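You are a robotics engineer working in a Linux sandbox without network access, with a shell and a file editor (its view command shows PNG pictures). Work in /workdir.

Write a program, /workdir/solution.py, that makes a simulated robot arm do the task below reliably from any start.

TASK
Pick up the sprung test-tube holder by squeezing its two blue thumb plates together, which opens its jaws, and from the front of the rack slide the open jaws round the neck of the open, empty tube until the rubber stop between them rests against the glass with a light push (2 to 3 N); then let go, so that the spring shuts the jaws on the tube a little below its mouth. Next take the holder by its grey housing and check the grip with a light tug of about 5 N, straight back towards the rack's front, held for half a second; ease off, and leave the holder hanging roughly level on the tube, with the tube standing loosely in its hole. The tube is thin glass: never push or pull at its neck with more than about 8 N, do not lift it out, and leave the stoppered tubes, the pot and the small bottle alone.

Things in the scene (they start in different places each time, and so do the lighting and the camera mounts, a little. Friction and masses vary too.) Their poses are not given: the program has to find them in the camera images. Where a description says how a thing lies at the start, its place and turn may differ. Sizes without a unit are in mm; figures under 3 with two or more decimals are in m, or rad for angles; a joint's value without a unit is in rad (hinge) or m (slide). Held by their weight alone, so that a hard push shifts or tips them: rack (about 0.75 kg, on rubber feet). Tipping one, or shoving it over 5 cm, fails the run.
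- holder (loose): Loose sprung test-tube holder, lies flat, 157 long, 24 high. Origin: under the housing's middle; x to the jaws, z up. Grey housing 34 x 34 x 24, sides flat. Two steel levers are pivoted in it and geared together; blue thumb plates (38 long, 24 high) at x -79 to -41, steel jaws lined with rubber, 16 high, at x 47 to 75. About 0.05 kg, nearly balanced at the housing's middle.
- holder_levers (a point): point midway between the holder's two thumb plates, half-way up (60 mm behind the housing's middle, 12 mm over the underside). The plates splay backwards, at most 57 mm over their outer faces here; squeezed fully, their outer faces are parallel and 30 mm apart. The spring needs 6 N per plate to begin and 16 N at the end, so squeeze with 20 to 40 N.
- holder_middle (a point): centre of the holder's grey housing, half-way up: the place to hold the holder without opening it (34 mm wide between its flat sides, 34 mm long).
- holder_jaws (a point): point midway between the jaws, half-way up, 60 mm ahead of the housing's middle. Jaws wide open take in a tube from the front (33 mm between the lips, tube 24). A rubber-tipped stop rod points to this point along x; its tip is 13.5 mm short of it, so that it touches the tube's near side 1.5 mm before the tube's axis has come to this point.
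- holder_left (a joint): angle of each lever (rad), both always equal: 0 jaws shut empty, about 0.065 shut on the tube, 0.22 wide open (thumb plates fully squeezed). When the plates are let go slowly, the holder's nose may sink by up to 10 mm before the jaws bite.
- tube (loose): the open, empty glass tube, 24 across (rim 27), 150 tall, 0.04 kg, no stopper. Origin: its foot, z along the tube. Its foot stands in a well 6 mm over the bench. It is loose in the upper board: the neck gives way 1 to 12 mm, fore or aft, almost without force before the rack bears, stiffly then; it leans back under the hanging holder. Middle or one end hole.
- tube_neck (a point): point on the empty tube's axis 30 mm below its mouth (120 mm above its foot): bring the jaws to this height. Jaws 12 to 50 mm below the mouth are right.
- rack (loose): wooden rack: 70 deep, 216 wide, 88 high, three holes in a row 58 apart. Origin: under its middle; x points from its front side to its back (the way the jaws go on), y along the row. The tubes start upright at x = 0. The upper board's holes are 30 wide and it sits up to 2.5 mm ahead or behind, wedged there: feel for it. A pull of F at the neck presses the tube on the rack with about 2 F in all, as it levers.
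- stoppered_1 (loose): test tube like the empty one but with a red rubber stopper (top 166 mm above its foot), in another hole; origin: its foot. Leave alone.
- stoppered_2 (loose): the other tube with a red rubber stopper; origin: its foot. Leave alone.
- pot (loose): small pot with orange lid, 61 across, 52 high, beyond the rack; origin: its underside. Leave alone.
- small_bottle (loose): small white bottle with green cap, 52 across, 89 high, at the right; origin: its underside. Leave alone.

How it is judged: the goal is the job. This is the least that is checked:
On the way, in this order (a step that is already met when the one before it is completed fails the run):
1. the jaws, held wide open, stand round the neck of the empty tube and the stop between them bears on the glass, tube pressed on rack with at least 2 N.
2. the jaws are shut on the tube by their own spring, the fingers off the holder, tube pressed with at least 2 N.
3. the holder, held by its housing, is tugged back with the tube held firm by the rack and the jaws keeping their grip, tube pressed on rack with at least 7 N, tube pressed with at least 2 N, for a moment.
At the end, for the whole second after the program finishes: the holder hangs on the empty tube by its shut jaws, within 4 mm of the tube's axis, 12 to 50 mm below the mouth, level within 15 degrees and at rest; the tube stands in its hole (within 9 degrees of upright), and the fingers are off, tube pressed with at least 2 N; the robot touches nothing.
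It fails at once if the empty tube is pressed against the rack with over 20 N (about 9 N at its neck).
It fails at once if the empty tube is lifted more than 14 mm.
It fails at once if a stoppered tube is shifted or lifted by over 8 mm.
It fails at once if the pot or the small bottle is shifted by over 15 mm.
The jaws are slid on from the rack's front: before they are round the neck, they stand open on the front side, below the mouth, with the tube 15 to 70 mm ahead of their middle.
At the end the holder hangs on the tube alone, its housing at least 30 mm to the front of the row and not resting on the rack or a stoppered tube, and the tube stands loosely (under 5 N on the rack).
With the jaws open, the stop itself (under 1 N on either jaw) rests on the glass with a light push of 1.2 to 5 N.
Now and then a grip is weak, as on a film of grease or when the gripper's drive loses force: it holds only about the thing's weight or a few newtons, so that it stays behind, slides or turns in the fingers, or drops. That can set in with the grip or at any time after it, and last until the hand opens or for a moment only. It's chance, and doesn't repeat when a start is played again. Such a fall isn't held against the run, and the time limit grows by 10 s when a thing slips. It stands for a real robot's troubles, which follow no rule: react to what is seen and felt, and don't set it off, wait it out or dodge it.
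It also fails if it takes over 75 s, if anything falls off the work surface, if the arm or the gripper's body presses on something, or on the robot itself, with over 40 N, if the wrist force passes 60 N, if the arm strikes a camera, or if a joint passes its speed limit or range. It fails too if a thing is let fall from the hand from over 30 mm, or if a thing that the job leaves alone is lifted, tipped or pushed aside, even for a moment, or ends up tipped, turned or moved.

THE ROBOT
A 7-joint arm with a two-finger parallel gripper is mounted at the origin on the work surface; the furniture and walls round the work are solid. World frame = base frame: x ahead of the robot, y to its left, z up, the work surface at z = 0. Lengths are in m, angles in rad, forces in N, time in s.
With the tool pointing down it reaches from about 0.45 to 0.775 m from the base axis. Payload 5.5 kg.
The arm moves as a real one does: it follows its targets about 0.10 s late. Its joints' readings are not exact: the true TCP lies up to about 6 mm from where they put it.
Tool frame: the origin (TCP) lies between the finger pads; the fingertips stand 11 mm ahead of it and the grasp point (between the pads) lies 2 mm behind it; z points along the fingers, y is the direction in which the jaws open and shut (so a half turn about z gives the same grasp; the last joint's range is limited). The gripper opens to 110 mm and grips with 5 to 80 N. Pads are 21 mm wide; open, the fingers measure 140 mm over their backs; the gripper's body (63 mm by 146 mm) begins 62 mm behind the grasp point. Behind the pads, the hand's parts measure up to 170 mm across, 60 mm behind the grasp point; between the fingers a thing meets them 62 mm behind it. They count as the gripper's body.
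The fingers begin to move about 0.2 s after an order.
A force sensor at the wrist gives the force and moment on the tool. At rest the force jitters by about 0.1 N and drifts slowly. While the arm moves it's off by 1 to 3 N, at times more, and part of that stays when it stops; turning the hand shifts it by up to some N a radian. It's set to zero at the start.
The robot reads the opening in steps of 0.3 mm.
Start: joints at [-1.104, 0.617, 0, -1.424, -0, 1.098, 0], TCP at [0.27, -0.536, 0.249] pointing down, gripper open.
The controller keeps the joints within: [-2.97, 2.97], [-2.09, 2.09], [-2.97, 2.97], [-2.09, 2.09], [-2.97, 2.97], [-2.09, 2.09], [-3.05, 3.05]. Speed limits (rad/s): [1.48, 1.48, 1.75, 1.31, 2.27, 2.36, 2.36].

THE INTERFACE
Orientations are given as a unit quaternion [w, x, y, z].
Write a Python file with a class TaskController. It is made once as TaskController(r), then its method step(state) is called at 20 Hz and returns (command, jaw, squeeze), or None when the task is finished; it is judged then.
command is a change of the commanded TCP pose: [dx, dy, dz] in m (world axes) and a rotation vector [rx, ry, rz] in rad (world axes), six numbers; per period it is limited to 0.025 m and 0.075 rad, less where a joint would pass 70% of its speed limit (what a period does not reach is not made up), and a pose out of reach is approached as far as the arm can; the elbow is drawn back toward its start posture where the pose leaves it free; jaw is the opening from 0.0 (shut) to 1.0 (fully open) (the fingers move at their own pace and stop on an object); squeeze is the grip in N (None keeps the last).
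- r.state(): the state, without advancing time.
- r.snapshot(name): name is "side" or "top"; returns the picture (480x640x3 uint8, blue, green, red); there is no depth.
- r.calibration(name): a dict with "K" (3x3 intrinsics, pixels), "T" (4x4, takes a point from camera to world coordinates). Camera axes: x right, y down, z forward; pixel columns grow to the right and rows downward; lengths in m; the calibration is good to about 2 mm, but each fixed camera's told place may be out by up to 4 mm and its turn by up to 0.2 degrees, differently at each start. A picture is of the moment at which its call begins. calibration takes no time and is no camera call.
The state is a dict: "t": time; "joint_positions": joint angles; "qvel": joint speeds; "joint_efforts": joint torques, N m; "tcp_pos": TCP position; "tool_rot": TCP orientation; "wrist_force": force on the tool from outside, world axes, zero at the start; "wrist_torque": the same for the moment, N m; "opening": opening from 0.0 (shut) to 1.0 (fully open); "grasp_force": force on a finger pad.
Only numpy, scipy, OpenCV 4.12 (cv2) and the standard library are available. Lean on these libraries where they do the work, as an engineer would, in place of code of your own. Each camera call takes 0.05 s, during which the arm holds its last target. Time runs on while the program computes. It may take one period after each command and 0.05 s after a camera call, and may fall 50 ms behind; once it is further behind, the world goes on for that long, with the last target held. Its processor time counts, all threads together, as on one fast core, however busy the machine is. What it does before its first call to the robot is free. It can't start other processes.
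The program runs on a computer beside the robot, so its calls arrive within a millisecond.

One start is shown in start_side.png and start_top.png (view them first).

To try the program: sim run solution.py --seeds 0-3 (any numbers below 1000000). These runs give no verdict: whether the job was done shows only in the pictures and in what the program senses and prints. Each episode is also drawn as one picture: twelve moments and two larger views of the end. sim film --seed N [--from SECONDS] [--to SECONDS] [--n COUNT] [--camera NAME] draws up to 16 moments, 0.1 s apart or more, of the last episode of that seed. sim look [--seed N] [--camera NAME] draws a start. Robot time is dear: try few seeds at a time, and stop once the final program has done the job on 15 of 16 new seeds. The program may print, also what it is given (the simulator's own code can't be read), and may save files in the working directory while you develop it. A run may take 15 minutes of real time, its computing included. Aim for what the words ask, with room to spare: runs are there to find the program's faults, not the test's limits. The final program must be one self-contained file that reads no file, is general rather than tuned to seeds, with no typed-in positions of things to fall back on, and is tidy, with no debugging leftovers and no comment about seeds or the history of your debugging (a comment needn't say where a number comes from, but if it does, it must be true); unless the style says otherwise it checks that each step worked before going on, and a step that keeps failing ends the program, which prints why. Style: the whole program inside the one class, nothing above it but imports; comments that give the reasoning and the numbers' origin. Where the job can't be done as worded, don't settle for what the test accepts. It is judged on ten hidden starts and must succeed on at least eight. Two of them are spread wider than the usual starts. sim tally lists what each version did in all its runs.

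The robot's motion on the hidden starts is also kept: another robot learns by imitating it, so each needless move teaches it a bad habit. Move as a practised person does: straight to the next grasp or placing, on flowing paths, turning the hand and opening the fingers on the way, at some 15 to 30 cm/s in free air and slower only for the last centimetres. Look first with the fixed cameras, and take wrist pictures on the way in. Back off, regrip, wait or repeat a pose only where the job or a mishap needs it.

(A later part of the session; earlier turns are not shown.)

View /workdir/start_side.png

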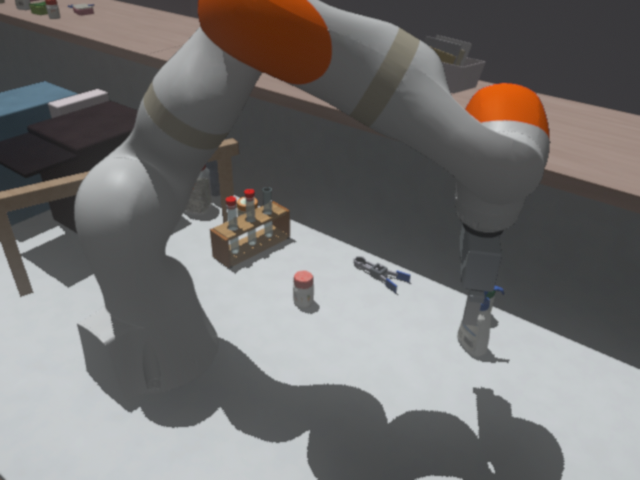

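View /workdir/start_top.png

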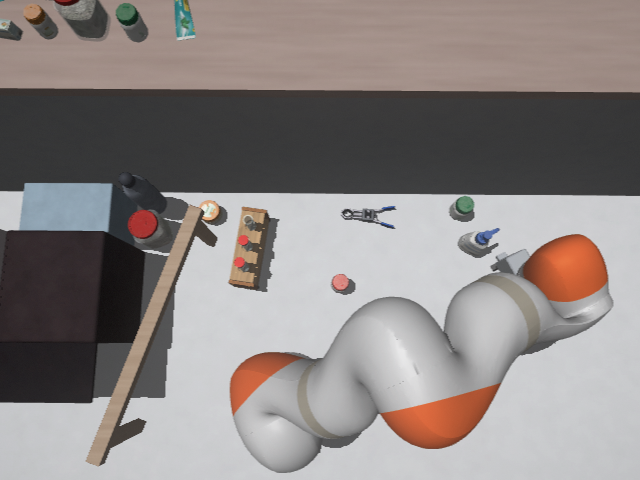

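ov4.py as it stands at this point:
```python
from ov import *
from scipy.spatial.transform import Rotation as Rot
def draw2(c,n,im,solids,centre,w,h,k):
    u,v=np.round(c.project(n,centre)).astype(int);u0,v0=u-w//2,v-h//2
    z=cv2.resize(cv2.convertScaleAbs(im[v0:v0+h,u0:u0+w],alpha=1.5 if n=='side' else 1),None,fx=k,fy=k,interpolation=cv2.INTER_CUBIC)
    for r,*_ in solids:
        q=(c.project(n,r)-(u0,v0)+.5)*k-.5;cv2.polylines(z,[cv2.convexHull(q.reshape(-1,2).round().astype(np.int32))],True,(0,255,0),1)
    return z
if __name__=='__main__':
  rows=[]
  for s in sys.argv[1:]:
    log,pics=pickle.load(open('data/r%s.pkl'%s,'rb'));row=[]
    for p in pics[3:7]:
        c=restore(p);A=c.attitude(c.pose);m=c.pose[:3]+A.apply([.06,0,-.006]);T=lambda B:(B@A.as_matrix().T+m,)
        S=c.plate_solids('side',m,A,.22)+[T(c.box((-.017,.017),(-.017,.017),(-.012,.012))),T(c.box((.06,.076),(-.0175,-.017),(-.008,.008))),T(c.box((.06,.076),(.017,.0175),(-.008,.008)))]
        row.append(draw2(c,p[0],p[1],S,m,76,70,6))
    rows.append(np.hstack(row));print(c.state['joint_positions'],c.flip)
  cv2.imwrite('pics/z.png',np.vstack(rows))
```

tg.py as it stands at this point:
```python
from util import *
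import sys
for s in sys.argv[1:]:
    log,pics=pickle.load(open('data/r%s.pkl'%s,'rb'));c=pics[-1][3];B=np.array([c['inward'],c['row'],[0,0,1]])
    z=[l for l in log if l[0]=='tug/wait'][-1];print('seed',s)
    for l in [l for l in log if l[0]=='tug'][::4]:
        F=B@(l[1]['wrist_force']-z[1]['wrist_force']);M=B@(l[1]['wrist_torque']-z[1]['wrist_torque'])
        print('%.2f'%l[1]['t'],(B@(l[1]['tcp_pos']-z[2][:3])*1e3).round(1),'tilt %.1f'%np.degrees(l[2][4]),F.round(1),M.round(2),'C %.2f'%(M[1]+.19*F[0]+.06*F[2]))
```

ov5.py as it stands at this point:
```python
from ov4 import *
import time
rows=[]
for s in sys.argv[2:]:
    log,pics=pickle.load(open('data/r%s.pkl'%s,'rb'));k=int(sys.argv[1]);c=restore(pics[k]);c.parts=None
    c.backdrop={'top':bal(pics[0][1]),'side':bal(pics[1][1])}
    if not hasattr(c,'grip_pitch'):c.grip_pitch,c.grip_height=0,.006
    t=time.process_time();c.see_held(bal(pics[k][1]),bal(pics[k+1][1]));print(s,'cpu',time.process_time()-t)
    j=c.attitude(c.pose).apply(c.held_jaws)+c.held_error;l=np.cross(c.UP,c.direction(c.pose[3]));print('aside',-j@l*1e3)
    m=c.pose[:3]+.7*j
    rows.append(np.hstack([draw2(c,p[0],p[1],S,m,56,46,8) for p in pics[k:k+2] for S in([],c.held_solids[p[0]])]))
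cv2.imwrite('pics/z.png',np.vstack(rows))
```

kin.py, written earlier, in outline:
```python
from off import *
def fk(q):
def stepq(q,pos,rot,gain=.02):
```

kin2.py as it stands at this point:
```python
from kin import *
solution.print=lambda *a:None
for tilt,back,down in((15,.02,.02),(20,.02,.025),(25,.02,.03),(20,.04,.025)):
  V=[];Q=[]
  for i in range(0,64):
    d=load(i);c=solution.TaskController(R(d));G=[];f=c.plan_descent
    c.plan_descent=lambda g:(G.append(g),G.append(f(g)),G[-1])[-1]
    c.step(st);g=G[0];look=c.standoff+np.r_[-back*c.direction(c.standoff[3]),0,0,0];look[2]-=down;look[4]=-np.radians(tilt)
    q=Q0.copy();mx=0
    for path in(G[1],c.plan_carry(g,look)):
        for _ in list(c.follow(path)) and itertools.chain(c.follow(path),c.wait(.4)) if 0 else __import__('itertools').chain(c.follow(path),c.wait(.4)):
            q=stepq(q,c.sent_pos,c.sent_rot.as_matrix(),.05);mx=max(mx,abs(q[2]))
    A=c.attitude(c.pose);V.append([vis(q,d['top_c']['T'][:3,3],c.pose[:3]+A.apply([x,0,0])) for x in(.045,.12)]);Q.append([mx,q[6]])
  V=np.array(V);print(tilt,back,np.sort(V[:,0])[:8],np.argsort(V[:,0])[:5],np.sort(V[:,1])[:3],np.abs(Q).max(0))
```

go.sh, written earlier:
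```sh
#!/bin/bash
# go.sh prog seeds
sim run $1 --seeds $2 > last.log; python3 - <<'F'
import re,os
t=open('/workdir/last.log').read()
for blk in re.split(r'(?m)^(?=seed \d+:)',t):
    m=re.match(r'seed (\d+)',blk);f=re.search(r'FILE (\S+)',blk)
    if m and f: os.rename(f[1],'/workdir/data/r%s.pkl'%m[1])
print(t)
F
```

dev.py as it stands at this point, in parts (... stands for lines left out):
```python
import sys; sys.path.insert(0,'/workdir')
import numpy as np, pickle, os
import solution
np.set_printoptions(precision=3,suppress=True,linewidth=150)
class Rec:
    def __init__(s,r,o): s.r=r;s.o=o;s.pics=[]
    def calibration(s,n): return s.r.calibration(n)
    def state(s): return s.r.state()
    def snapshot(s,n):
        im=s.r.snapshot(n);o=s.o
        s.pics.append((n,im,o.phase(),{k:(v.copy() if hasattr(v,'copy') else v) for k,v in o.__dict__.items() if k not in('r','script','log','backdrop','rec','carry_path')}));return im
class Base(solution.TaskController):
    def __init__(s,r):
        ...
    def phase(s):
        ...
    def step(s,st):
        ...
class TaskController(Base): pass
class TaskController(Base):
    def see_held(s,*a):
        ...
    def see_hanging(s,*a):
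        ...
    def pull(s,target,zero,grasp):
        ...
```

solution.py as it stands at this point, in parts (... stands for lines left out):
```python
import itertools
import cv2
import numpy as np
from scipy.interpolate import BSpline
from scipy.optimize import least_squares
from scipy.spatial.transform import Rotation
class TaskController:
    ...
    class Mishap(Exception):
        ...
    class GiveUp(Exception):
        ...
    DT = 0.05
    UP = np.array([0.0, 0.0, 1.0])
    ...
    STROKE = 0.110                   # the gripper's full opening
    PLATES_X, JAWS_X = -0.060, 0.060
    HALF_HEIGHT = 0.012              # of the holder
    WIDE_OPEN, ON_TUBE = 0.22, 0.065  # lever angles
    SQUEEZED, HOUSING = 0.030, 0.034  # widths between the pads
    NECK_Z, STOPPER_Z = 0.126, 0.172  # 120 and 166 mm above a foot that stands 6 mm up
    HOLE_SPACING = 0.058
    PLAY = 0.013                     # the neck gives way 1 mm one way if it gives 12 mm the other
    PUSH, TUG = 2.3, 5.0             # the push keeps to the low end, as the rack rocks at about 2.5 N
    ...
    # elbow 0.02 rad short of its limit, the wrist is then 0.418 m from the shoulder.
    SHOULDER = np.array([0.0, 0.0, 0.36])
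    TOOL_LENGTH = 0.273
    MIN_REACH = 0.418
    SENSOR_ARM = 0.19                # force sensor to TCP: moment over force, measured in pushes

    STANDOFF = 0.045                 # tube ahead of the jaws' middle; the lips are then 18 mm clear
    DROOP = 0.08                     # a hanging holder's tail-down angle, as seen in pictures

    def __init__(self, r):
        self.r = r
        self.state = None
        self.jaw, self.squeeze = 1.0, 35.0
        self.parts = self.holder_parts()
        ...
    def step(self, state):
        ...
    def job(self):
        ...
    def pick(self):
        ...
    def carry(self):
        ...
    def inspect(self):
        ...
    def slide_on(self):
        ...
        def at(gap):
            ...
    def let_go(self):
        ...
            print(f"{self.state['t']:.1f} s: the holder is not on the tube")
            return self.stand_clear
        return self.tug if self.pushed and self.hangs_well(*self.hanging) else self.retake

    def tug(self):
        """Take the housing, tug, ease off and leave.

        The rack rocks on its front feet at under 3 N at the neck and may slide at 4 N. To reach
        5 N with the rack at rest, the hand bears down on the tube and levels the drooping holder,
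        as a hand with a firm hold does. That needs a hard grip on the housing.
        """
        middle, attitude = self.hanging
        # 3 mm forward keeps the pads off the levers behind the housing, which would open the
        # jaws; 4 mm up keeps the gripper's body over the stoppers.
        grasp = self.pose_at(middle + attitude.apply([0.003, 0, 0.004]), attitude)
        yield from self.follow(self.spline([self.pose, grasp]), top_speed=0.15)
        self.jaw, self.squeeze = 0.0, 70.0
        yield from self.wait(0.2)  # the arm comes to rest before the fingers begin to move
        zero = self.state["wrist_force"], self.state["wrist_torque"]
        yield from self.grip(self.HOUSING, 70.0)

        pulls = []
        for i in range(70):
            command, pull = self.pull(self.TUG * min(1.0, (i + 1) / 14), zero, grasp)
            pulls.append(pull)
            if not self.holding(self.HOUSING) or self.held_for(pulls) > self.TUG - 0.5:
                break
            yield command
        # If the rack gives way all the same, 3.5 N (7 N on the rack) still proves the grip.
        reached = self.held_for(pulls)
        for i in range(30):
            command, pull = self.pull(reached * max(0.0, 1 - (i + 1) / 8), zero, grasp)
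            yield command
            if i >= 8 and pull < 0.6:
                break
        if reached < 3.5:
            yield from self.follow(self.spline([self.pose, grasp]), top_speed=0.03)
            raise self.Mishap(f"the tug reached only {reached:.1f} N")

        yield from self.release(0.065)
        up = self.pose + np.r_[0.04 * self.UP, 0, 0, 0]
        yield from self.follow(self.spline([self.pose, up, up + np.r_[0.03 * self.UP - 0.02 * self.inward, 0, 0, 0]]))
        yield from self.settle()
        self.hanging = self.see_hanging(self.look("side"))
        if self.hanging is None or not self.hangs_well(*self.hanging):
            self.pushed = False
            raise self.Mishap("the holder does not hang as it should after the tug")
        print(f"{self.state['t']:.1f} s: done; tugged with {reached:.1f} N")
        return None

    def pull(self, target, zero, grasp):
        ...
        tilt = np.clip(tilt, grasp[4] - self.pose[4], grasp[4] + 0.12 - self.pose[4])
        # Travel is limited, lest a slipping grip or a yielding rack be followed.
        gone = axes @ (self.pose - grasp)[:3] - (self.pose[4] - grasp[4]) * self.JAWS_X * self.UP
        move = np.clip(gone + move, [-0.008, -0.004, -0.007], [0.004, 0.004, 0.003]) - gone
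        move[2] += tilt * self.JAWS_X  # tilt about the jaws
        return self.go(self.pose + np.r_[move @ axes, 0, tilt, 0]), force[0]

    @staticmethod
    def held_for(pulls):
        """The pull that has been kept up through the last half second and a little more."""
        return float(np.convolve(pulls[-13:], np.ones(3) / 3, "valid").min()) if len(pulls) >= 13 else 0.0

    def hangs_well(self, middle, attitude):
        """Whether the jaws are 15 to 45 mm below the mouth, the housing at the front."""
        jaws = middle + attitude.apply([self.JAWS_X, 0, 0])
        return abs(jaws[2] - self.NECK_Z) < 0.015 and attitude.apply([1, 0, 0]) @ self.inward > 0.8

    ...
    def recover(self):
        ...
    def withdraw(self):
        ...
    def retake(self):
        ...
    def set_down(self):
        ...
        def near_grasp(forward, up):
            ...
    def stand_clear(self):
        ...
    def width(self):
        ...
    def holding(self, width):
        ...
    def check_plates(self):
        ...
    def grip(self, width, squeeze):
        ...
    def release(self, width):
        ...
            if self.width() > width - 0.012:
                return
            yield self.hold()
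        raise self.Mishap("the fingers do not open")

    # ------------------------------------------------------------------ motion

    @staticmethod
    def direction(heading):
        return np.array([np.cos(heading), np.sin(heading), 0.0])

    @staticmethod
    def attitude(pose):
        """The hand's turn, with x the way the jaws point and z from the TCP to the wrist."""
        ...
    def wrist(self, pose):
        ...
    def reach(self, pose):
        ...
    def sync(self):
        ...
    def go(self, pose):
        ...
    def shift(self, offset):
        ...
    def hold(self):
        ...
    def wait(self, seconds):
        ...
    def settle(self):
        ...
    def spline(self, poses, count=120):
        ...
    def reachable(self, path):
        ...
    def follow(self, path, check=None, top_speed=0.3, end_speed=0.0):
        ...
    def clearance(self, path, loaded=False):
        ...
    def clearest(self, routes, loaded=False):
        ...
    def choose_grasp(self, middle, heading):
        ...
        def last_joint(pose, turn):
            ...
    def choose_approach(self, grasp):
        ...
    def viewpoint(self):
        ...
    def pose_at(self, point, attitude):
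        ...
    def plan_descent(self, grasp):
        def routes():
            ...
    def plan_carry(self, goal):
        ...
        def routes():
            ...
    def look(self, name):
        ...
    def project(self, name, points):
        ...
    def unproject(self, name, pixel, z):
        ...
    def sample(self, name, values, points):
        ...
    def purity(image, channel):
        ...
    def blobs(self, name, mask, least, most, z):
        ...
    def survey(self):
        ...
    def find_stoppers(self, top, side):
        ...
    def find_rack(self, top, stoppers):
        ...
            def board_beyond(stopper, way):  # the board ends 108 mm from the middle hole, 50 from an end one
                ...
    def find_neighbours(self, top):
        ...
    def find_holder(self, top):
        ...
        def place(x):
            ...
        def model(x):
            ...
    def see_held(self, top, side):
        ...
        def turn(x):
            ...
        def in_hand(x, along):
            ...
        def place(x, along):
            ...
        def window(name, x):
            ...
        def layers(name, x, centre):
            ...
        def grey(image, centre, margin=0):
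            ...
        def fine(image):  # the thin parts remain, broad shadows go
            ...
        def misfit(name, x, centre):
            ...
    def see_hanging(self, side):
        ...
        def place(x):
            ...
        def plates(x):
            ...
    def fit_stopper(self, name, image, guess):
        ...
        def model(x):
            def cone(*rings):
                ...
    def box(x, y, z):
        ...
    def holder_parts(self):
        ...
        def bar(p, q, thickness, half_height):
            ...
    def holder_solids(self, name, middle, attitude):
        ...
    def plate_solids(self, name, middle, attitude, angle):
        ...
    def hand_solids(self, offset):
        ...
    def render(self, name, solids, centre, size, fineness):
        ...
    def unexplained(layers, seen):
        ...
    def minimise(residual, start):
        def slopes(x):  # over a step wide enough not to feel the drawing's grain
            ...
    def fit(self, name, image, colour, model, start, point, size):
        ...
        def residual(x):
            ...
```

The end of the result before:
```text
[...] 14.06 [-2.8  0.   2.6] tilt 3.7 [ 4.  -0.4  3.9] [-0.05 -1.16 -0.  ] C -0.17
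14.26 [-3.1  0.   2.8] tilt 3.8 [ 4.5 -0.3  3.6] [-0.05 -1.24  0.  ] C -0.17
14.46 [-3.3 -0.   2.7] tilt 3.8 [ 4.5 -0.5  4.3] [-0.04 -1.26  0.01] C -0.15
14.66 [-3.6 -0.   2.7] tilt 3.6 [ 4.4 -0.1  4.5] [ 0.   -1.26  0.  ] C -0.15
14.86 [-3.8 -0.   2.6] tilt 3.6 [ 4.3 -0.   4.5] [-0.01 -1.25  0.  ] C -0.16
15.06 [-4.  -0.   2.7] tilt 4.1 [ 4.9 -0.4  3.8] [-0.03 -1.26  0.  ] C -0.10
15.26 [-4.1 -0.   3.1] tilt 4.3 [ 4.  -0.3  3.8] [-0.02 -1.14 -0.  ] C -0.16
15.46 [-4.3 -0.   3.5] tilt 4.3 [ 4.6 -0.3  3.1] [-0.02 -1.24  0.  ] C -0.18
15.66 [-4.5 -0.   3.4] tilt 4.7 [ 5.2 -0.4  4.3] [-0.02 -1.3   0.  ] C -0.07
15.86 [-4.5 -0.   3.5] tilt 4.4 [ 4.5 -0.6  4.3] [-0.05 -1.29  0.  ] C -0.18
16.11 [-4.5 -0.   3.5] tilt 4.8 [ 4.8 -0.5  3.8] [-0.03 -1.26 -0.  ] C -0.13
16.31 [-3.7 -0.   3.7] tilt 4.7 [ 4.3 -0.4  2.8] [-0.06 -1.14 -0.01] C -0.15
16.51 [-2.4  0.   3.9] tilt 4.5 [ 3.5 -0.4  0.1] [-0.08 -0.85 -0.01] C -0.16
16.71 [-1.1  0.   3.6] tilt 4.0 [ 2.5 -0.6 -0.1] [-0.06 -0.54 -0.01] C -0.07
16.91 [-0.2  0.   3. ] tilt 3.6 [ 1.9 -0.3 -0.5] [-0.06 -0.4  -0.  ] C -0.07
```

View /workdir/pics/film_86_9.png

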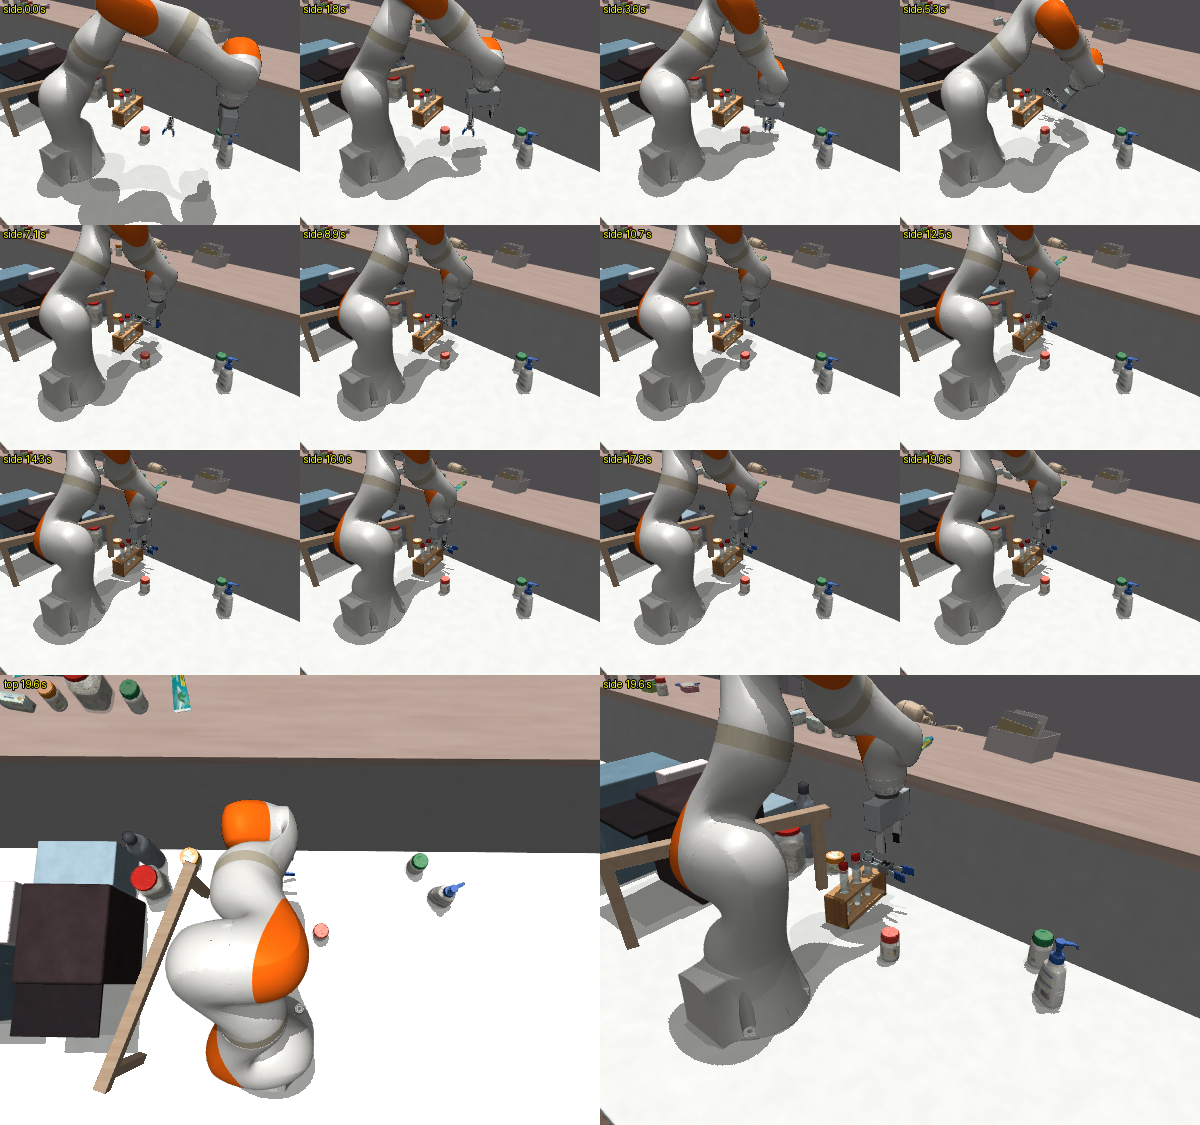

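```bash
cd /workdir; cat > ov7.py <<'E'
from ov4 import *
rows=[]
for s in sys.argv[1:]:
    log,pics=pickle.load(open('data/r%s.pkl'%s,'rb'));c=restore(pics[-1]);c.backdrop={'side':bal(pics[1][1])}
    o=c.obstacles[0][0]*[1,1,0]+[0,0,.075];a=draw2(c,'side',pics[1][1],[],o,110,100,4)
    row=[a]
    for p in pics[-3:]:
        b=draw2(c,'side',p[1],[],o,110,100,4);row.append((128+1.5*(b.astype(float)-a)).clip(0,255).astype(np.uint8))
    rows.append(np.hstack(row));im=bal(pics[-1][1])
    print(s,np.array([c.project('side',c.fit_stopper('side',im,o[0]))-c.project('side',o[0]) for o in c.obstacles[2:4]]).ravel().round(2))
cv2.imwrite('pics/z.png',np.vstack(rows))
E
python3 ov7.py 6 8 9
```

View /workdir/pics/z.png

```text
6 [0.01 0.01 0.01 0.02]
8 [-0.05  0.48 -0.06  0.39]
9 [-0.4  -0.17 -0.23  0.81]
```

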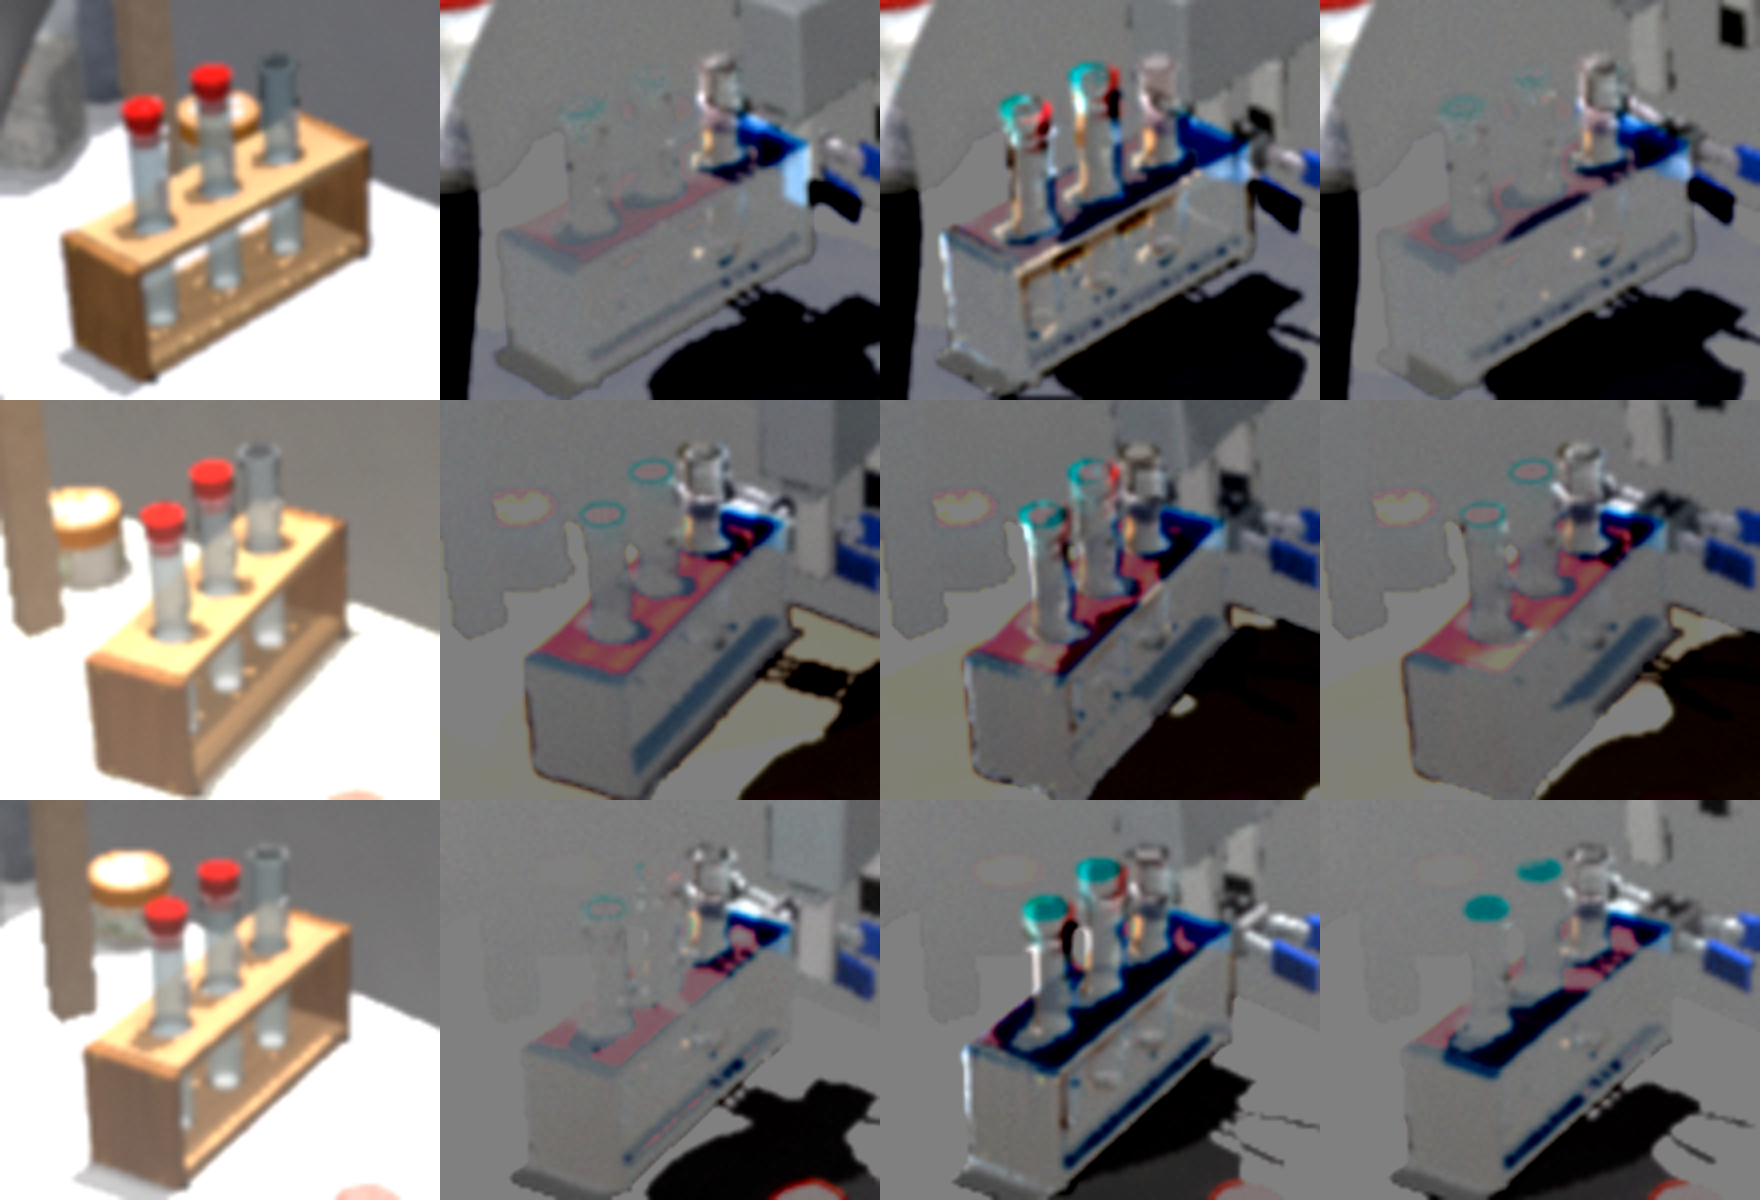

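```bash
cd /workdir; python3 - <<'E'
s=open('solution.py').read()
a=s.index("        self.jaw, self.squeeze = 0.0, 70.0\n");b=s.index("        if reached < 3.5:")
s=s[:a]+'''        yield from self.wait(0.15)
        self.jaw, self.squeeze = 0.0, 70.0
        readings = []
        for _ in range(4):  # the force's zero, at rest, in the 0.2 s before the fingers move
            yield self.hold()
            readings.append(self.state["wrist_force"])
        zero = np.mean(readings[1:], 0)
        yield from self.grip(self.HOUSING, 70.0)

        pulls = []
        for i in range(50):
            command, pull = self.pull(min(1.0, (i + 1) / 16), zero, grasp)
            pulls.append(pull)
            if not self.holding(self.HOUSING) or self.held_for(pulls) > self.TUG - 0.5:
                break
            yield command
        # If the rack gives way all the same, 3.5 N (7 N on the rack) still proves the grip.
        reached, effort = self.held_for(pulls), min(1.0, len(pulls) / 16)
        for i in range(35):
            command, pull = self.pull(max(0.0, effort - (i + 1) / 12), zero, grasp)
            yield command
            if i >= 12 and pull < 0.6:
                break
'''+s[b:]
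a=s.index("    def pull(");b=s.index("    @staticmethod\n    def held_for")
s=s[:a]+'''    def pull(self, effort, zero, grasp):
        """One period of the tug at an effort of 0 to 1. Returns the command and the present pull."""
        axes = np.array([self.inward, self.row, self.UP])
        force = axes @ (self.state["wrist_force"] - zero)
        # Bearing down comes first, so that the tube's foot does not skid; with the pull it makes
        # 6.4 N at the neck. The gains suit the measured stiffnesses of 4, 3 and 10 N/mm.
        wanted = np.array([self.TUG * effort, 0.0, 4.0 * min(2 * effort, 1.0)])
        move = np.clip((force - wanted) * [0.0001, 0.00005, 0.00004], -0.0004, 0.0004)
        # Travel is limited, lest a slipping grip or a yielding rack be followed.
        gone = axes @ (self.pose - grasp)[:3] - self.pose[4] * self.JAWS_X * self.UP
        move = np.clip(gone + move, [-0.007, -0.004, -0.007], [0.004, 0.004, 0.003]) - gone
        tilt = self.LEVELLING * effort * effort * (3 - 2 * effort) - self.pose[4]
        move[2] += tilt * self.JAWS_X  # about the jaws
        return self.go(self.pose + np.r_[move @ axes, 0, tilt, 0]), force[0]

'''+s[b:]
s=s.replace("    DROOP = 0.08 ","    LEVELLING = 0.1\n    DROOP = 0.08 ")
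open('solution.py','w').write(s)
d=open('dev.py').read()
a=d.index("    def pull(");
d=d[:a]+'''    def pull(s,e,zero,grasp):
        B=np.array([s.inward,s.row,s.UP]);s.H=getattr(s,'H',[])+[B@(s.state['wrist_force']-zero)]
        if e<1 and getattr(s,'lt',0)>=1 and s.shot:
            im=s.look('side')
            print('TUG n',len(s.H),'F',np.mean(s.H[-10:],0).round(1),'sd',np.std(s.H[-10:],0).round(1),'max',np.max(s.H,0).round(1),'travel',(B@(s.pose-grasp)[:3]*1e3).round(1),'stoppers u px',np.array([s.project('side',s.fit_stopper('side',im,o[0]))-s.project('side',o[0]) for o in s.obstacles[2:4]])[:,0].round(2))
        s.lt=e;return super().pull(e,zero,grasp)
    shot=True
'''
open('dev.py','w').write(d)
E
for L in 0.09 0.15; do printf "import sys; sys.path.insert(0,'/workdir')\nimport dev\nclass TaskController(dev.TaskController):\n    LEVELLING=$L\n" > dl.py; ./go.sh dl.py 5-6 | grep -v -e FILE -e drawn; done; python3 tg.py 6
```

```text
seed 5: ran (17.05 s, 0.05 s of it while the program computed)
  peaks (forces smoothed over 0.04 s; joint_speed as a share of its limit): {'wrist_N': 6.64, 'joint_speed': 0.7}
  printed:
    held True err [ 3.081 -0.081] yaw/pitch [-2.6  1. ] misfit [0.5  0.25]
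    hang dz 2.6 yaw -1.4 misfit 0.36 lean 5.0
    TUG n 34 F [ 4.7 -0.2  4.1] sd [0.1 0.1 0.1] max [ 4.8 -0.   4.2] travel [-1.5 -0.7  3.9] stoppers u px [0.44 0.23]
    hang dz 6.1 yaw -3.2 misfit 0.55 lean 5.0
    15.7 s: done; tugged with 4.6 N
seed 6: ran (18.17 s, 0.07 s of it while the program computed)
  peaks (forces smoothed over 0.04 s; joint_speed as a share of its limit): {'wrist_N': 6.3, 'joint_speed': 0.67}
  printed:
    held True err [ 6.392 10.448] yaw/pitch [-3.2 -1.2] misfit [0.36 0.24]
    hang dz 3.2 yaw 1.8 misfit 0.26 lean 4.1
    TUG n 33 F [ 4.7 -0.1  4. ] sd [0.1 0.1 0.1] max [5.1 0.1 4.2] travel [-0.8 -0.4  3.8] stoppers u px [0.2  0.01]
    hang dz 3.0 yaw -0.8 misfit 0.48 lean 4.1
    16.8 s: done; tugged with 4.6 N
2 run

seed 5: ran (16.66 s, 0.06 s of it while the program computed)
  peaks (forces smoothed over 0.04 s; joint_speed as a share of its limit): {'wrist_N': 6.6, 'joint_speed': 0.7}
  printed:
    held True err [ 3.081 -0.081] yaw/pitch [-2.6  1. ] misfit [0.5  0.25]
    hang dz 2.3 yaw -1.6 misfit 0.36 lean 4.9
    TUG n 26 F [ 5.4 -0.2  3.3] sd [0.1 0.1 0.7] max [5.7 0.  4. ] travel [ 0.2 -0.7  7.2] stoppers u px [ 0.26 -0.  ]
    hang dz 6.6 yaw -3.9 misfit 0.56 lean 4.9
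    15.3 s: done; tugged with 4.6 N
seed 6: ran (18.14 s, 0.09 s of it while the program computed)
  peaks (forces smoothed over 0.04 s; joint_speed as a share of its limit): {'wrist_N': 6.39, 'joint_speed': 0.67}
  printed:
    held True err [ 6.392 10.448] yaw/pitch [-3.2 -1.2] misfit [0.36 0.24]
    hang dz 2.4 yaw 0.8 misfit 0.28 lean 4.1
    TUG n 31 F [4.8 0.  3.9] sd [0.1 0.1 0.2] max [5.7 0.2 4.1] travel [-0.2 -0.4  7.5] stoppers u px [ 0.23 -0.04]
    hang dz 2.2 yaw -1.8 misfit 0.49 lean 4.1
    16.8 s: done; tugged with 4.5 N
2 run

seed 6
13.14 [-0.1  0.  -0. ] tilt 0.0 [ 0.2  0.1 -0.1] [ 0.    0.01 -0.  ] C 0.04
13.54 [ 0. -0. -0.] tilt 0.1 [ 0.3  0.  -0. ] [-0.06 -0.1  -0.02] C -0.04
13.74 [ 0.  -0.   0.5] tilt 2.0 [ 1.1 -0.6 -0.5] [-0.09 -0.38 -0.02] C -0.19
13.94 [ 0.1 -0.2  2.5] tilt 5.1 [3.2 0.  0.5] [-0.1  -0.96 -0.02] C -0.33
14.14 [ 0.5 -0.3  5.3] tilt 7.8 [4.3 0.  3. ] [-0.12 -1.33 -0.01] C -0.33
14.34 [ 0.8 -0.5  7.4] tilt 8.6 [ 4.  -0.5  3.1] [-0.16 -1.33  0.01] C -0.38
14.54 [ 0.5 -0.5  7.7] tilt 8.6 [ 4.4 -0.1  3.2] [-0.09 -1.42  0.  ] C -0.39
14.74 [ 0.3 -0.6  7.6] tilt 8.6 [4.4 0.3 3.9] [-0.05 -1.43  0.01] C -0.37
14.94 [ 0.2 -0.6  7.6] tilt 8.6 [4.6 0.2 3.7] [-0.04 -1.48  0.02] C -0.38
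15.19 [ 0.3 -0.6  7.2] tilt 6.4 [ 4.7 -0.3  4. ] [-0.06 -1.35  0.  ] C -0.22
15.39 [ 0.6 -0.5  3.9] tilt 2.2 [ 1.3 -0.1  3. ] [-0.01 -0.45  0.02] C -0.01
15.59 [ 0.2 -0.5  0. ] tilt 0.0 [-1.   0.   1.6] [-0.03  0.06  0.01] C -0.03
```

```bash
cd /workdir; python3 - <<'E'
s=open('solution.py').read()
s=s.replace("    LEVELLING = 0.1\n    DROOP = 0.08                     # a hanging holder's tail-down angle, as seen in pictures\n",
"    DROOP = 0.07                     # a hanging holder's tail-down angle, as seen in pictures\n    LEVELLING = 0.1                  # lifting its tail by this much kept the rack still at 5 N\n")
s=s.replace('''            command, pull = self.pull(min(1.0, (i + 1) / 16), zero, grasp)
            pulls.append(pull)
            if not self.holding(self.HOUSING) or self.held_for(pulls) > self.TUG - 0.5:
                break
            yield command
''','''            pulls.append((self.state["wrist_force"] - zero) @ self.inward)
            if not self.holding(self.HOUSING) or self.held_for(pulls) > self.TUG - 0.45:
                break
            yield self.pull(min(1.0, (i + 1) / 16), zero, grasp)
''').replace('''min(1.0, len(pulls) / 16)
        for i in range(35):
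            command, pull = self.pull(max(0.0, effort - (i + 1) / 12), zero, grasp)
            yield command
            if i >= 12 and pull < 0.6:
                break
''','''min(1.0, i / 16)
        for i in range(35):
            yield self.pull(max(0.0, effort - (i + 1) / 12), zero, grasp)
            if i >= 12 and np.linalg.norm(self.state["wrist_force"] - zero) < 1.2:
                break
''').replace('''effort of 0 to 1. Returns the command and the present pull."""''','''effort of 0 to 1, by force control on the housing."""''').replace("0, tilt, 0]), force[0]","0, tilt, 0])").replace("[0.0001, 0.00005, 0.00004]","[0.00012, 0.00005, 0.00004]")
s=s.replace('''        The rack rocks on its front feet at under 3 N at the neck and may slide at 4 N. To reach
        5 N with the rack at rest, the hand bears down on the tube and levels the drooping holder,
        as a hand with a firm hold does. That needs a hard grip on the housing.''','''        A plain pull at the neck rocks the rack on its front feet from under 3 N on. To reach 5 N
        with the rack at rest, the hand bears down on the tube and levels the drooping holder, so
        that the jaws carry part of the tipping moment. That needs a hard grip on the housing.''')
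s=s.replace('jaws are 15 to 45 mm below','jaws are 13 to 47 mm below').replace("abs(jaws[2] - self.NECK_Z) < 0.015","abs(jaws[2] - self.NECK_Z) < 0.017")
open('solution.py','w').write(s)
E
for s in 18-18 57-57 29-29 35-35 39-39 41-41 20-20 53-53; do ./go.sh dev.py $s | grep -v -e FILE -e drawn -e '^$' -e printed -e ' run$'; done
```

```text
seed 18: ran (18.17 s, 0.12 s of it while the program computed)
  peaks (forces smoothed over 0.04 s; joint_speed as a share of its limit): {'wrist_N': 6.98, 'joint_speed': 0.67}
    held True err [-5.368  8.685] yaw/pitch [ 7.2 -0.7] misfit [0.42 0.23]
    hang dz 2.8 yaw 6.4 misfit 0.34 lean 6.5
    TUG n 51 F [4.5 0.4 3.9] sd [0.1 0.1 0.1] max [4.7 1.7 4. ] travel [-3.7  2.3  3.2] stoppers u px [0.1  0.75]
    hang dz 2.8 yaw 9.8 misfit 0.48 lean 6.5
    16.8 s: done; tugged with 4.3 N
seed 57: ran (21.48 s, 0.18 s of it while the program computed)
  peaks (forces smoothed over 0.04 s; joint_speed as a share of its limit): {'wrist_N': 6.45, 'joint_speed': 0.7}
    held True err [ 4.689 11.434] yaw/pitch [ 7.7 -3.2] misfit [0.45 0.29]
    hang dz 0.8 yaw -0.2 misfit 0.37 lean 3.8
    14.5 s: tug: the tug reached only 0.0 N
    hang dz 3.4 yaw 0.2 misfit 0.46 lean 3.8
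    TUG n 44 F [ 4.8 -0.   4. ] sd [0.2 0.1 0.1] max [5.1 0.9 4.2] travel [-1.7  0.   5.4] stoppers u px [0.41 0.32]
    hang dz 4.8 yaw 0.4 misfit 0.46 lean 3.8
    20.1 s: done; tugged with 4.6 N
seed 29: ran (18.2 s, 0.1 s of it while the program computed)
  peaks (forces smoothed over 0.04 s; joint_speed as a share of its limit): {'wrist_N': 6.96, 'joint_speed': 0.67}
    held True err [3.33  9.898] yaw/pitch [ 0.7 -1.6] misfit [0.64 0.28]
    hang dz -0.6 yaw -0.6 misfit 0.44 lean 5.0
    TUG n 28 F [ 4.9 -0.   3.9] sd [0.1 0.1 0.3] max [5.3 0.2 4.3] travel [-0.2 -0.5  4.3] stoppers u px [ 0.29 -0.11]
    hang dz -0.3 yaw -3.7 misfit 0.55 lean 5.0
    16.9 s: done; tugged with 4.8 N
seed 35: ran (17.82 s, 0.07 s of it while the program computed)
  peaks (forces smoothed over 0.04 s; joint_speed as a share of its limit): {'wrist_N': 7.02, 'joint_speed': 0.7}
    held True err [-1.435  2.182] yaw/pitch [3.7 0.4] misfit [0.51 0.37]
    hang dz 3.6 yaw -1.4 misfit 0.26 lean 5.7
    TUG n 26 F [ 4.8 -0.1  3.3] sd [0.1 0.2 0.6] max [4.9 0.1 4. ] travel [-1.  -0.2  4.3] stoppers u px [0.07 0.34]
    hang dz 4.5 yaw -2.4 misfit 0.23 lean 5.7
    16.5 s: done; tugged with 4.6 N
seed 39: ran (21.62 s, 0.12 s of it while the program computed)
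  peaks (forces smoothed over 0.04 s; joint_speed as a share of its limit): {'wrist_N': 6.55, 'joint_speed': 0.7}
    held True err [5.483 5.162] yaw/pitch [-3.1 -0.6] misfit [0.37 0.49]
    hang dz 1.7 yaw -1.7 misfit 0.29 lean 9.5
    TUG n 51 F [ 4.7 -0.1  4.2] sd [0.1 0.1 0.1] max [4.9 0.3 4.6] travel [-3.2 -0.5  5.4] stoppers u px [0.97 1.01]
    hang dz 7.6 yaw -5.7 misfit 0.63 lean 9.5
    20.3 s: done; tugged with 4.4 N
seed 41: ran (17.96 s, 0.11 s of it while the program computed)
  peaks (forces smoothed over 0.04 s; joint_speed as a share of its limit): {'wrist_N': 6.31, 'joint_speed': 0.46}
    held True err [7.069 8.486] yaw/pitch [2.8 0.1] misfit [0.76 0.25]
    hang dz 0.0 yaw -4.0 misfit 0.25 lean 3.4
    TUG n 28 F [ 4.7 -1.2  3. ] sd [0.1 0.2 0.6] max [ 4.9 -0.4  3.7] travel [-0.5 -1.6  3.7] stoppers u px [-4.56 -0.34]
    hang dz 1.4 yaw -9.3 misfit 0.41 lean 3.4
    16.6 s: done; tugged with 4.6 N
seed 20: ran (42.48 s, 0.43 s of it while the program computed)
  peaks (forces smoothed over 0.04 s; joint_speed as a share of its limit): {'wrist_N': 2.45, 'joint_speed': 0.4}
    held False err [4.762 3.116] yaw/pitch [ 2.1 -1.6] misfit [0.72 0.48]
    5.2 s: inspect: the holder has turned in the fingers
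    held False err [4.712 2.341] yaw/pitch [ 1.7 -1. ] misfit [0.72 0.52]
    17.1 s: inspect: the holder has turned in the fingers
    held False err [4.773 3.148] yaw/pitch [ 2.1 -1.7] misfit [0.73 0.51]
    29.0 s: inspect: the holder has turned in the fingers
    held False err [4.939 2.449] yaw/pitch [ 1.8 -1.1] misfit [0.72 0.5 ]
    40.9 s: inspect: the holder has turned in the fingers
    40.9 s: giving up: inspect keeps failing
seed 53: ran (19.35 s, 0.15 s of it while the program computed)
  peaks (forces smoothed over 0.04 s; joint_speed as a share of its limit): {'wrist_N': 6.38, 'joint_speed': 0.58}
    held True err [6.32  2.889] yaw/pitch [-3.2 -0.7] misfit [0.7  0.24]
    hang dz 1.7 yaw -2.2 misfit 0.23 lean 7.3
    TUG n 42 F [ 4.8 -0.   4.1] sd [0.1 0.1 0.1] max [5.  0.2 4.5] travel [-2.1 -0.5  4.8] stoppers u px [0.98 0.73]
    hang dz -0.4 yaw -3.2 misfit 0.26 lean 7.3
    18.0 s: done; tugged with 4.6 N
```

```bash
cd /workdir; cat > ov5.py <<'E'
from ov4 import *
from scipy.spatial.transform import Rotation
def prep(s,k=2):
    log,pics=pickle.load(open('data/r%s.pkl'%s,'rb'));c=restore(pics[k]);c.parts=c.holder_parts()
    c.backdrop={'top':bal(pics[k-2][1]),'side':bal(pics[k-1][1])};return c,pics[k:k+2]
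if __name__=='__main__':
  rows=[]
  for s in sys.argv[1:]:
    c,P=prep(s);ok=c.see_held(bal(P[0][1]),bal(P[1][1]));H=c.attitude(c.pose);A=H*Rotation.from_euler('ZY',[c.held_yaw,c.held_pitch-c.grip_pitch])
    j=c.pose[:3]+c.error+H.apply(c.held_jaws);m=j-A.apply([.06,0,0])
    rows.append(np.hstack([draw2(c,p[0],p[1],S,(m+j)/2,56,50,7) for p in P for S in([],c.holder_solids(p[0],m,A))]))
  cv2.imwrite('pics/z.png',np.vstack(rows))
E
python3 ov5.py 20 41 29 39 53
```

View /workdir/pics/z.png

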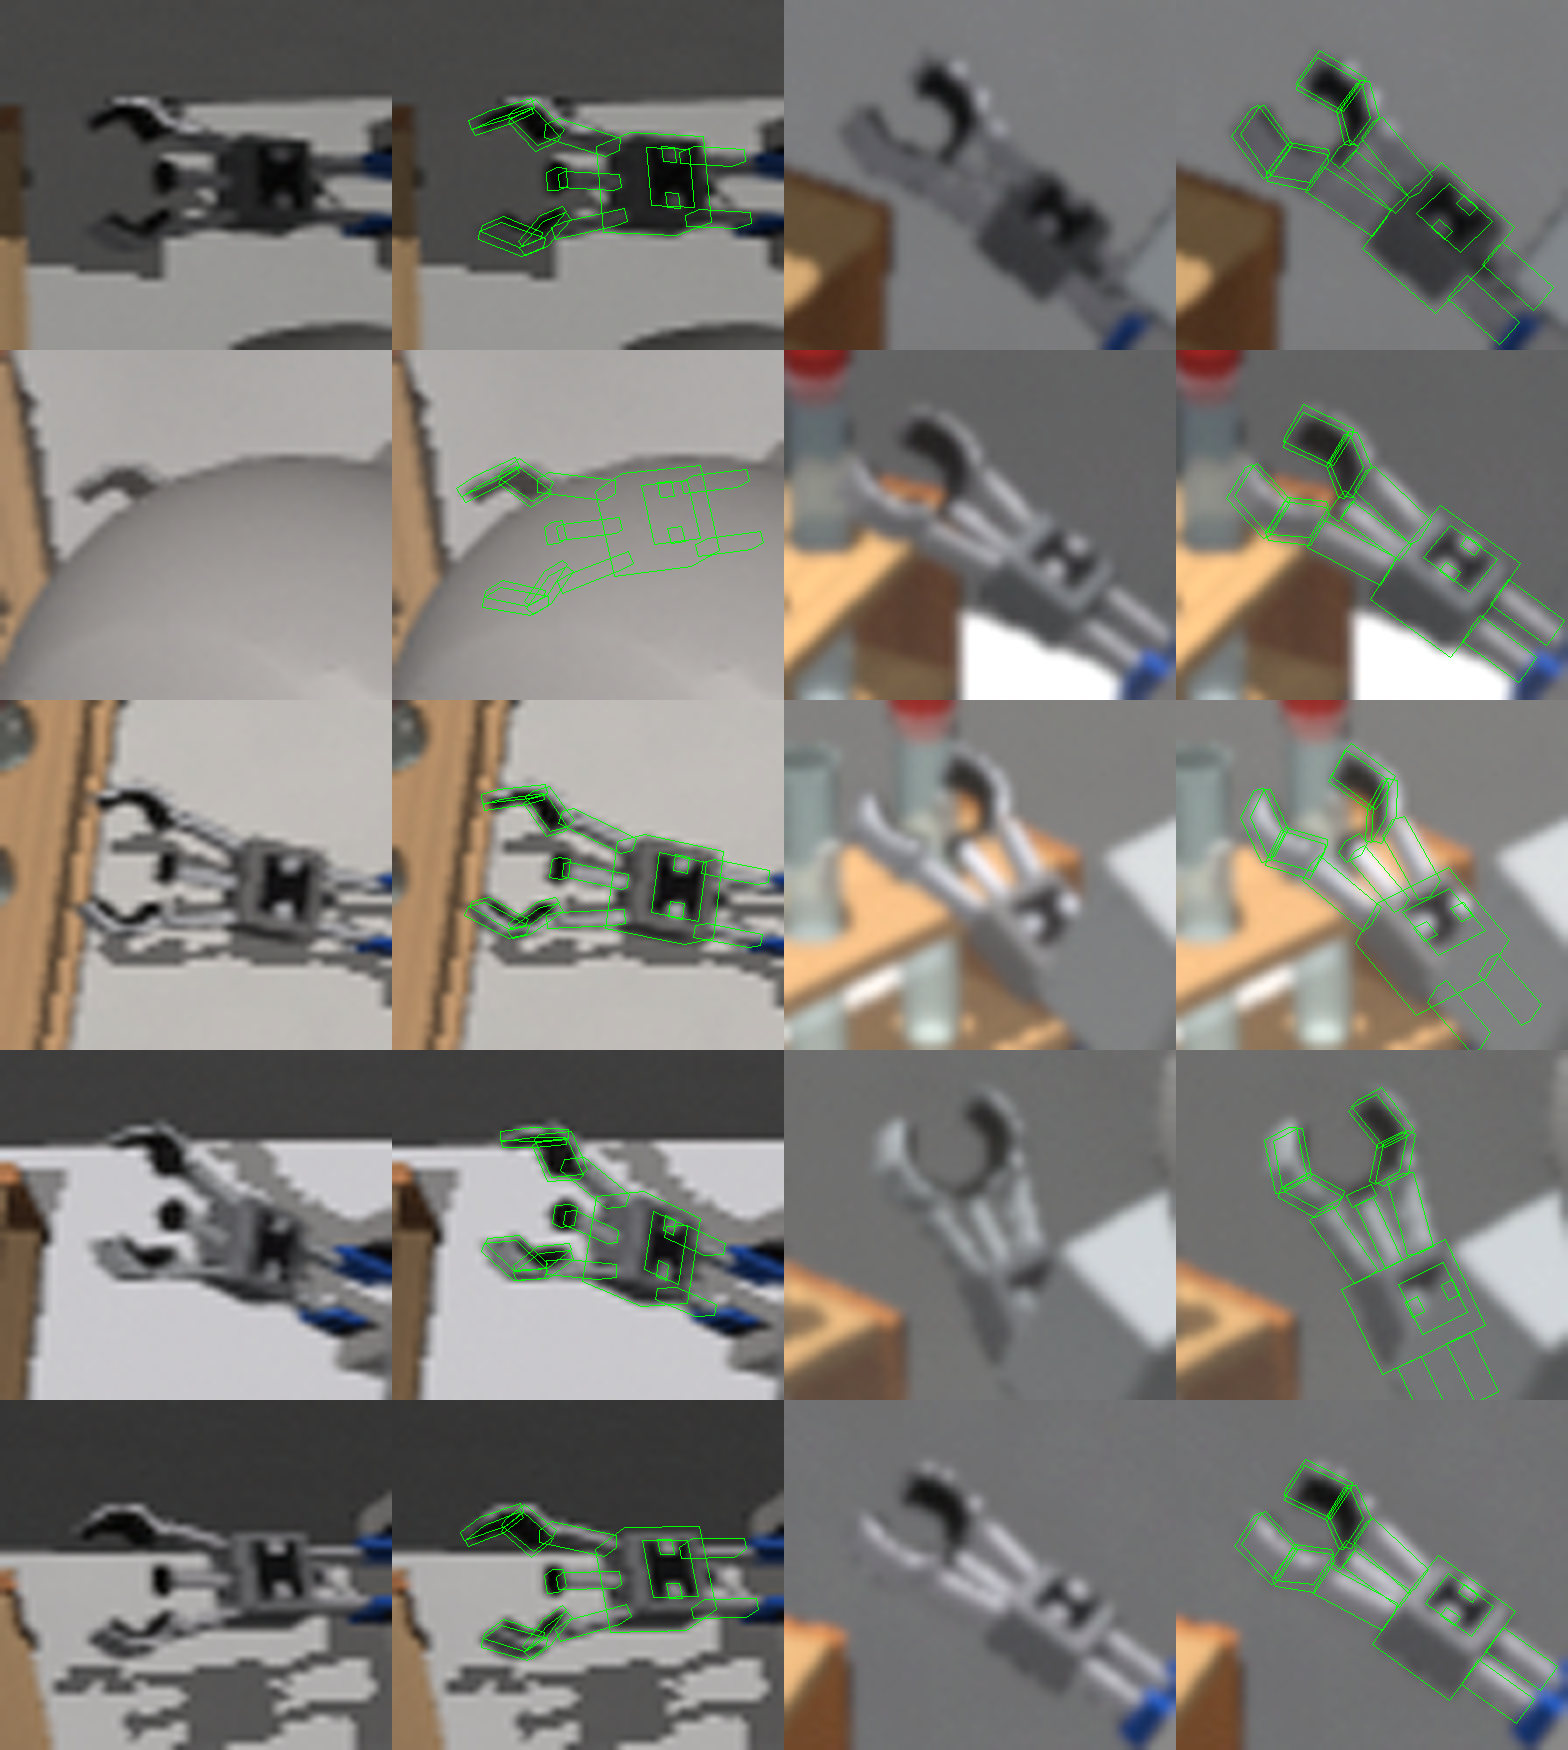

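```bash
cd /workdir; cat > kin2.py <<'E'
from kin import *
import itertools
solution.print=lambda *a:None
C=[]
for i in range(64):
    d=load(i);c=solution.TaskController(R(d));G=[];f=c.plan_descent
    c.plan_descent=lambda g,G=G,f=f:(G.append(f(g)),G[-1])[-1]
    c.step(st);q=Q0.copy()
    for _ in itertools.chain(c.follow(G[0]),c.wait(.45)): q=stepq(q,c.sent_pos,c.sent_rot.as_matrix(),.02)
    C.append((d,c,q,c.pose.copy()))
for tilt,roll in((28,0),(36,0),(28,10),(28,18),(34,12)):
  V=[]
  for i,(d,c,q,p) in enumerate(C):
    turn=c.standoff[3]-p[3]
    if turn>-.3 and (tilt,roll)!=(28,0):continue
    c.go(p);look=c.viewpoint();look[4]=-np.radians(tilt)
    for r in np.linspace(roll,0,7):
        l=look.copy();l[5]-=np.radians(r)
        if c.reach(l)>c.MIN_REACH:break
    for _ in itertools.chain(c.follow(c.plan_carry(l)),c.wait(.25)): q=stepq(q,c.sent_pos,c.sent_rot.as_matrix(),.02)
    A=c.attitude(c.pose-[0,0,0,0,c.grip_pitch,0]);V.append([i,np.degrees(turn),q[2],r]+[1e3*vis(q,d['top_c']['T'][:3,3],c.pose[:3]+A.apply([x,0,0])) for x in(.06,.12)])
  V=np.array(V);print(tilt,roll);print(V[np.argsort(V[:,4])[:(14 if roll==0 and tilt==28 else 5)]].round(1))
E
OMP_NUM_THREADS=1 OPENBLAS_NUM_THREADS=1 python3 kin2.py; python3 - <<'E'
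import sys;sys.path.insert(0,'/workdir')
from kin import *
for s in (41,20,6):
    log,pics=pickle.load(open('/workdir/data/r%d.pkl'%s,'rb'));p=pics[2][3];st=p['state'];A=solution.TaskController.attitude(p['pose'])
    print(s,st['joint_positions'],[vis(st['joint_positions'],p['cameras']['top']['T'][:3,3],st['tcp_pos']+A.apply([x,0,0])) for x in(.06,.12)])
E
```

```text
28 0
[[  41.  -136.2   -0.1    0.    -4.9   16. ]
 [  57.   -73.8   -0.1    0.     3.2   24.4]
 [  45.  -136.    -0.     0.     3.4   26.1]
 [   1.  -131.1   -0.     0.     7.4   31.4]
 [  14.   -80.3    0.1    0.    16.9   41.1]
 [   6.  -153.8   -0.     0.    17.6   43.3]
 [  35.   -21.2    0.1    0.    19.2   44.7]
 [  60.   -37.3    0.1    0.    23.1   49.3]
 [  18.   -79.2    0.1    0.    26.9   54. ]
 [   2.  -148.4    0.     0.    36.5   65.5]
 [  20.   -85.9    0.     0.    38.7   66.8]
 [  47.   -90.7    0.1    0.    39.6   65.5]
 [  12.  -120.     0.1    0.    39.9   68.1]
 [  19.  -100.7    0.1    0.    46.6   75.9]]
36 0
[[  41.  -136.2   -0.     0.    11.6   34.9]
 [  45.  -136.     0.     0.    21.5   46.1]
 [  57.   -73.8   -0.     0.    22.3   41.4]
 [   1.  -131.1    0.     0.    27.5   50.8]
 [   6.  -153.8    0.     0.    37.6   64.5]]
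28 10
[[  41.  -136.2    0.    10.    27.5   45.7]
 [  45.  -136.     0.1   10.    35.9   56.3]
 [   1.  -131.1    0.1   10.    37.6   59.1]
 [  57.   -73.8    0.1   10.    41.5   60.5]
 [  14.   -80.3    0.2   10.    48.3   70.9]]
28 18
[[  19.  -100.7    0.1    0.    46.6   75.9]
 [  12.  -120.     0.1    3.    48.7   77. ]
 [  11.   -49.9    0.2    0.    55.9   86. ]
 [  18.   -79.2    0.2    9.    56.    82.1]
 [  41.  -136.2    0.1   18.    57.2   74. ]]
34 12
[[  41.  -136.2    0.1   12.    44.4   63.3]
 [  45.  -136.     0.1   12.    54.9   75.4]
 [   1.  -131.1    0.1   12.    57.5   77.5]
 [  57.   -73.8    0.2   12.    67.5   83.8]
 [  14.   -80.3    0.2   12.    69.5   90.4]]
41 [-0.4442  0.7749 -0.069  -1.698   0.4872  1.0515  0.5587] [np.float64(-0.008393809265552193), np.float64(0.012055404488153981)]
20 [-0.6284  0.9171  0.023  -1.3899  0.401   1.1687  0.7138] [np.float64(0.03629398106663127), np.float64(0.06398322544850013)]
6 [-0.3375  0.6825 -0.0628 -1.9018  0.6863  0.8552  0.7105] [np.float64(0.008529383202161164), np.float64(0.03307173116027963)]
```

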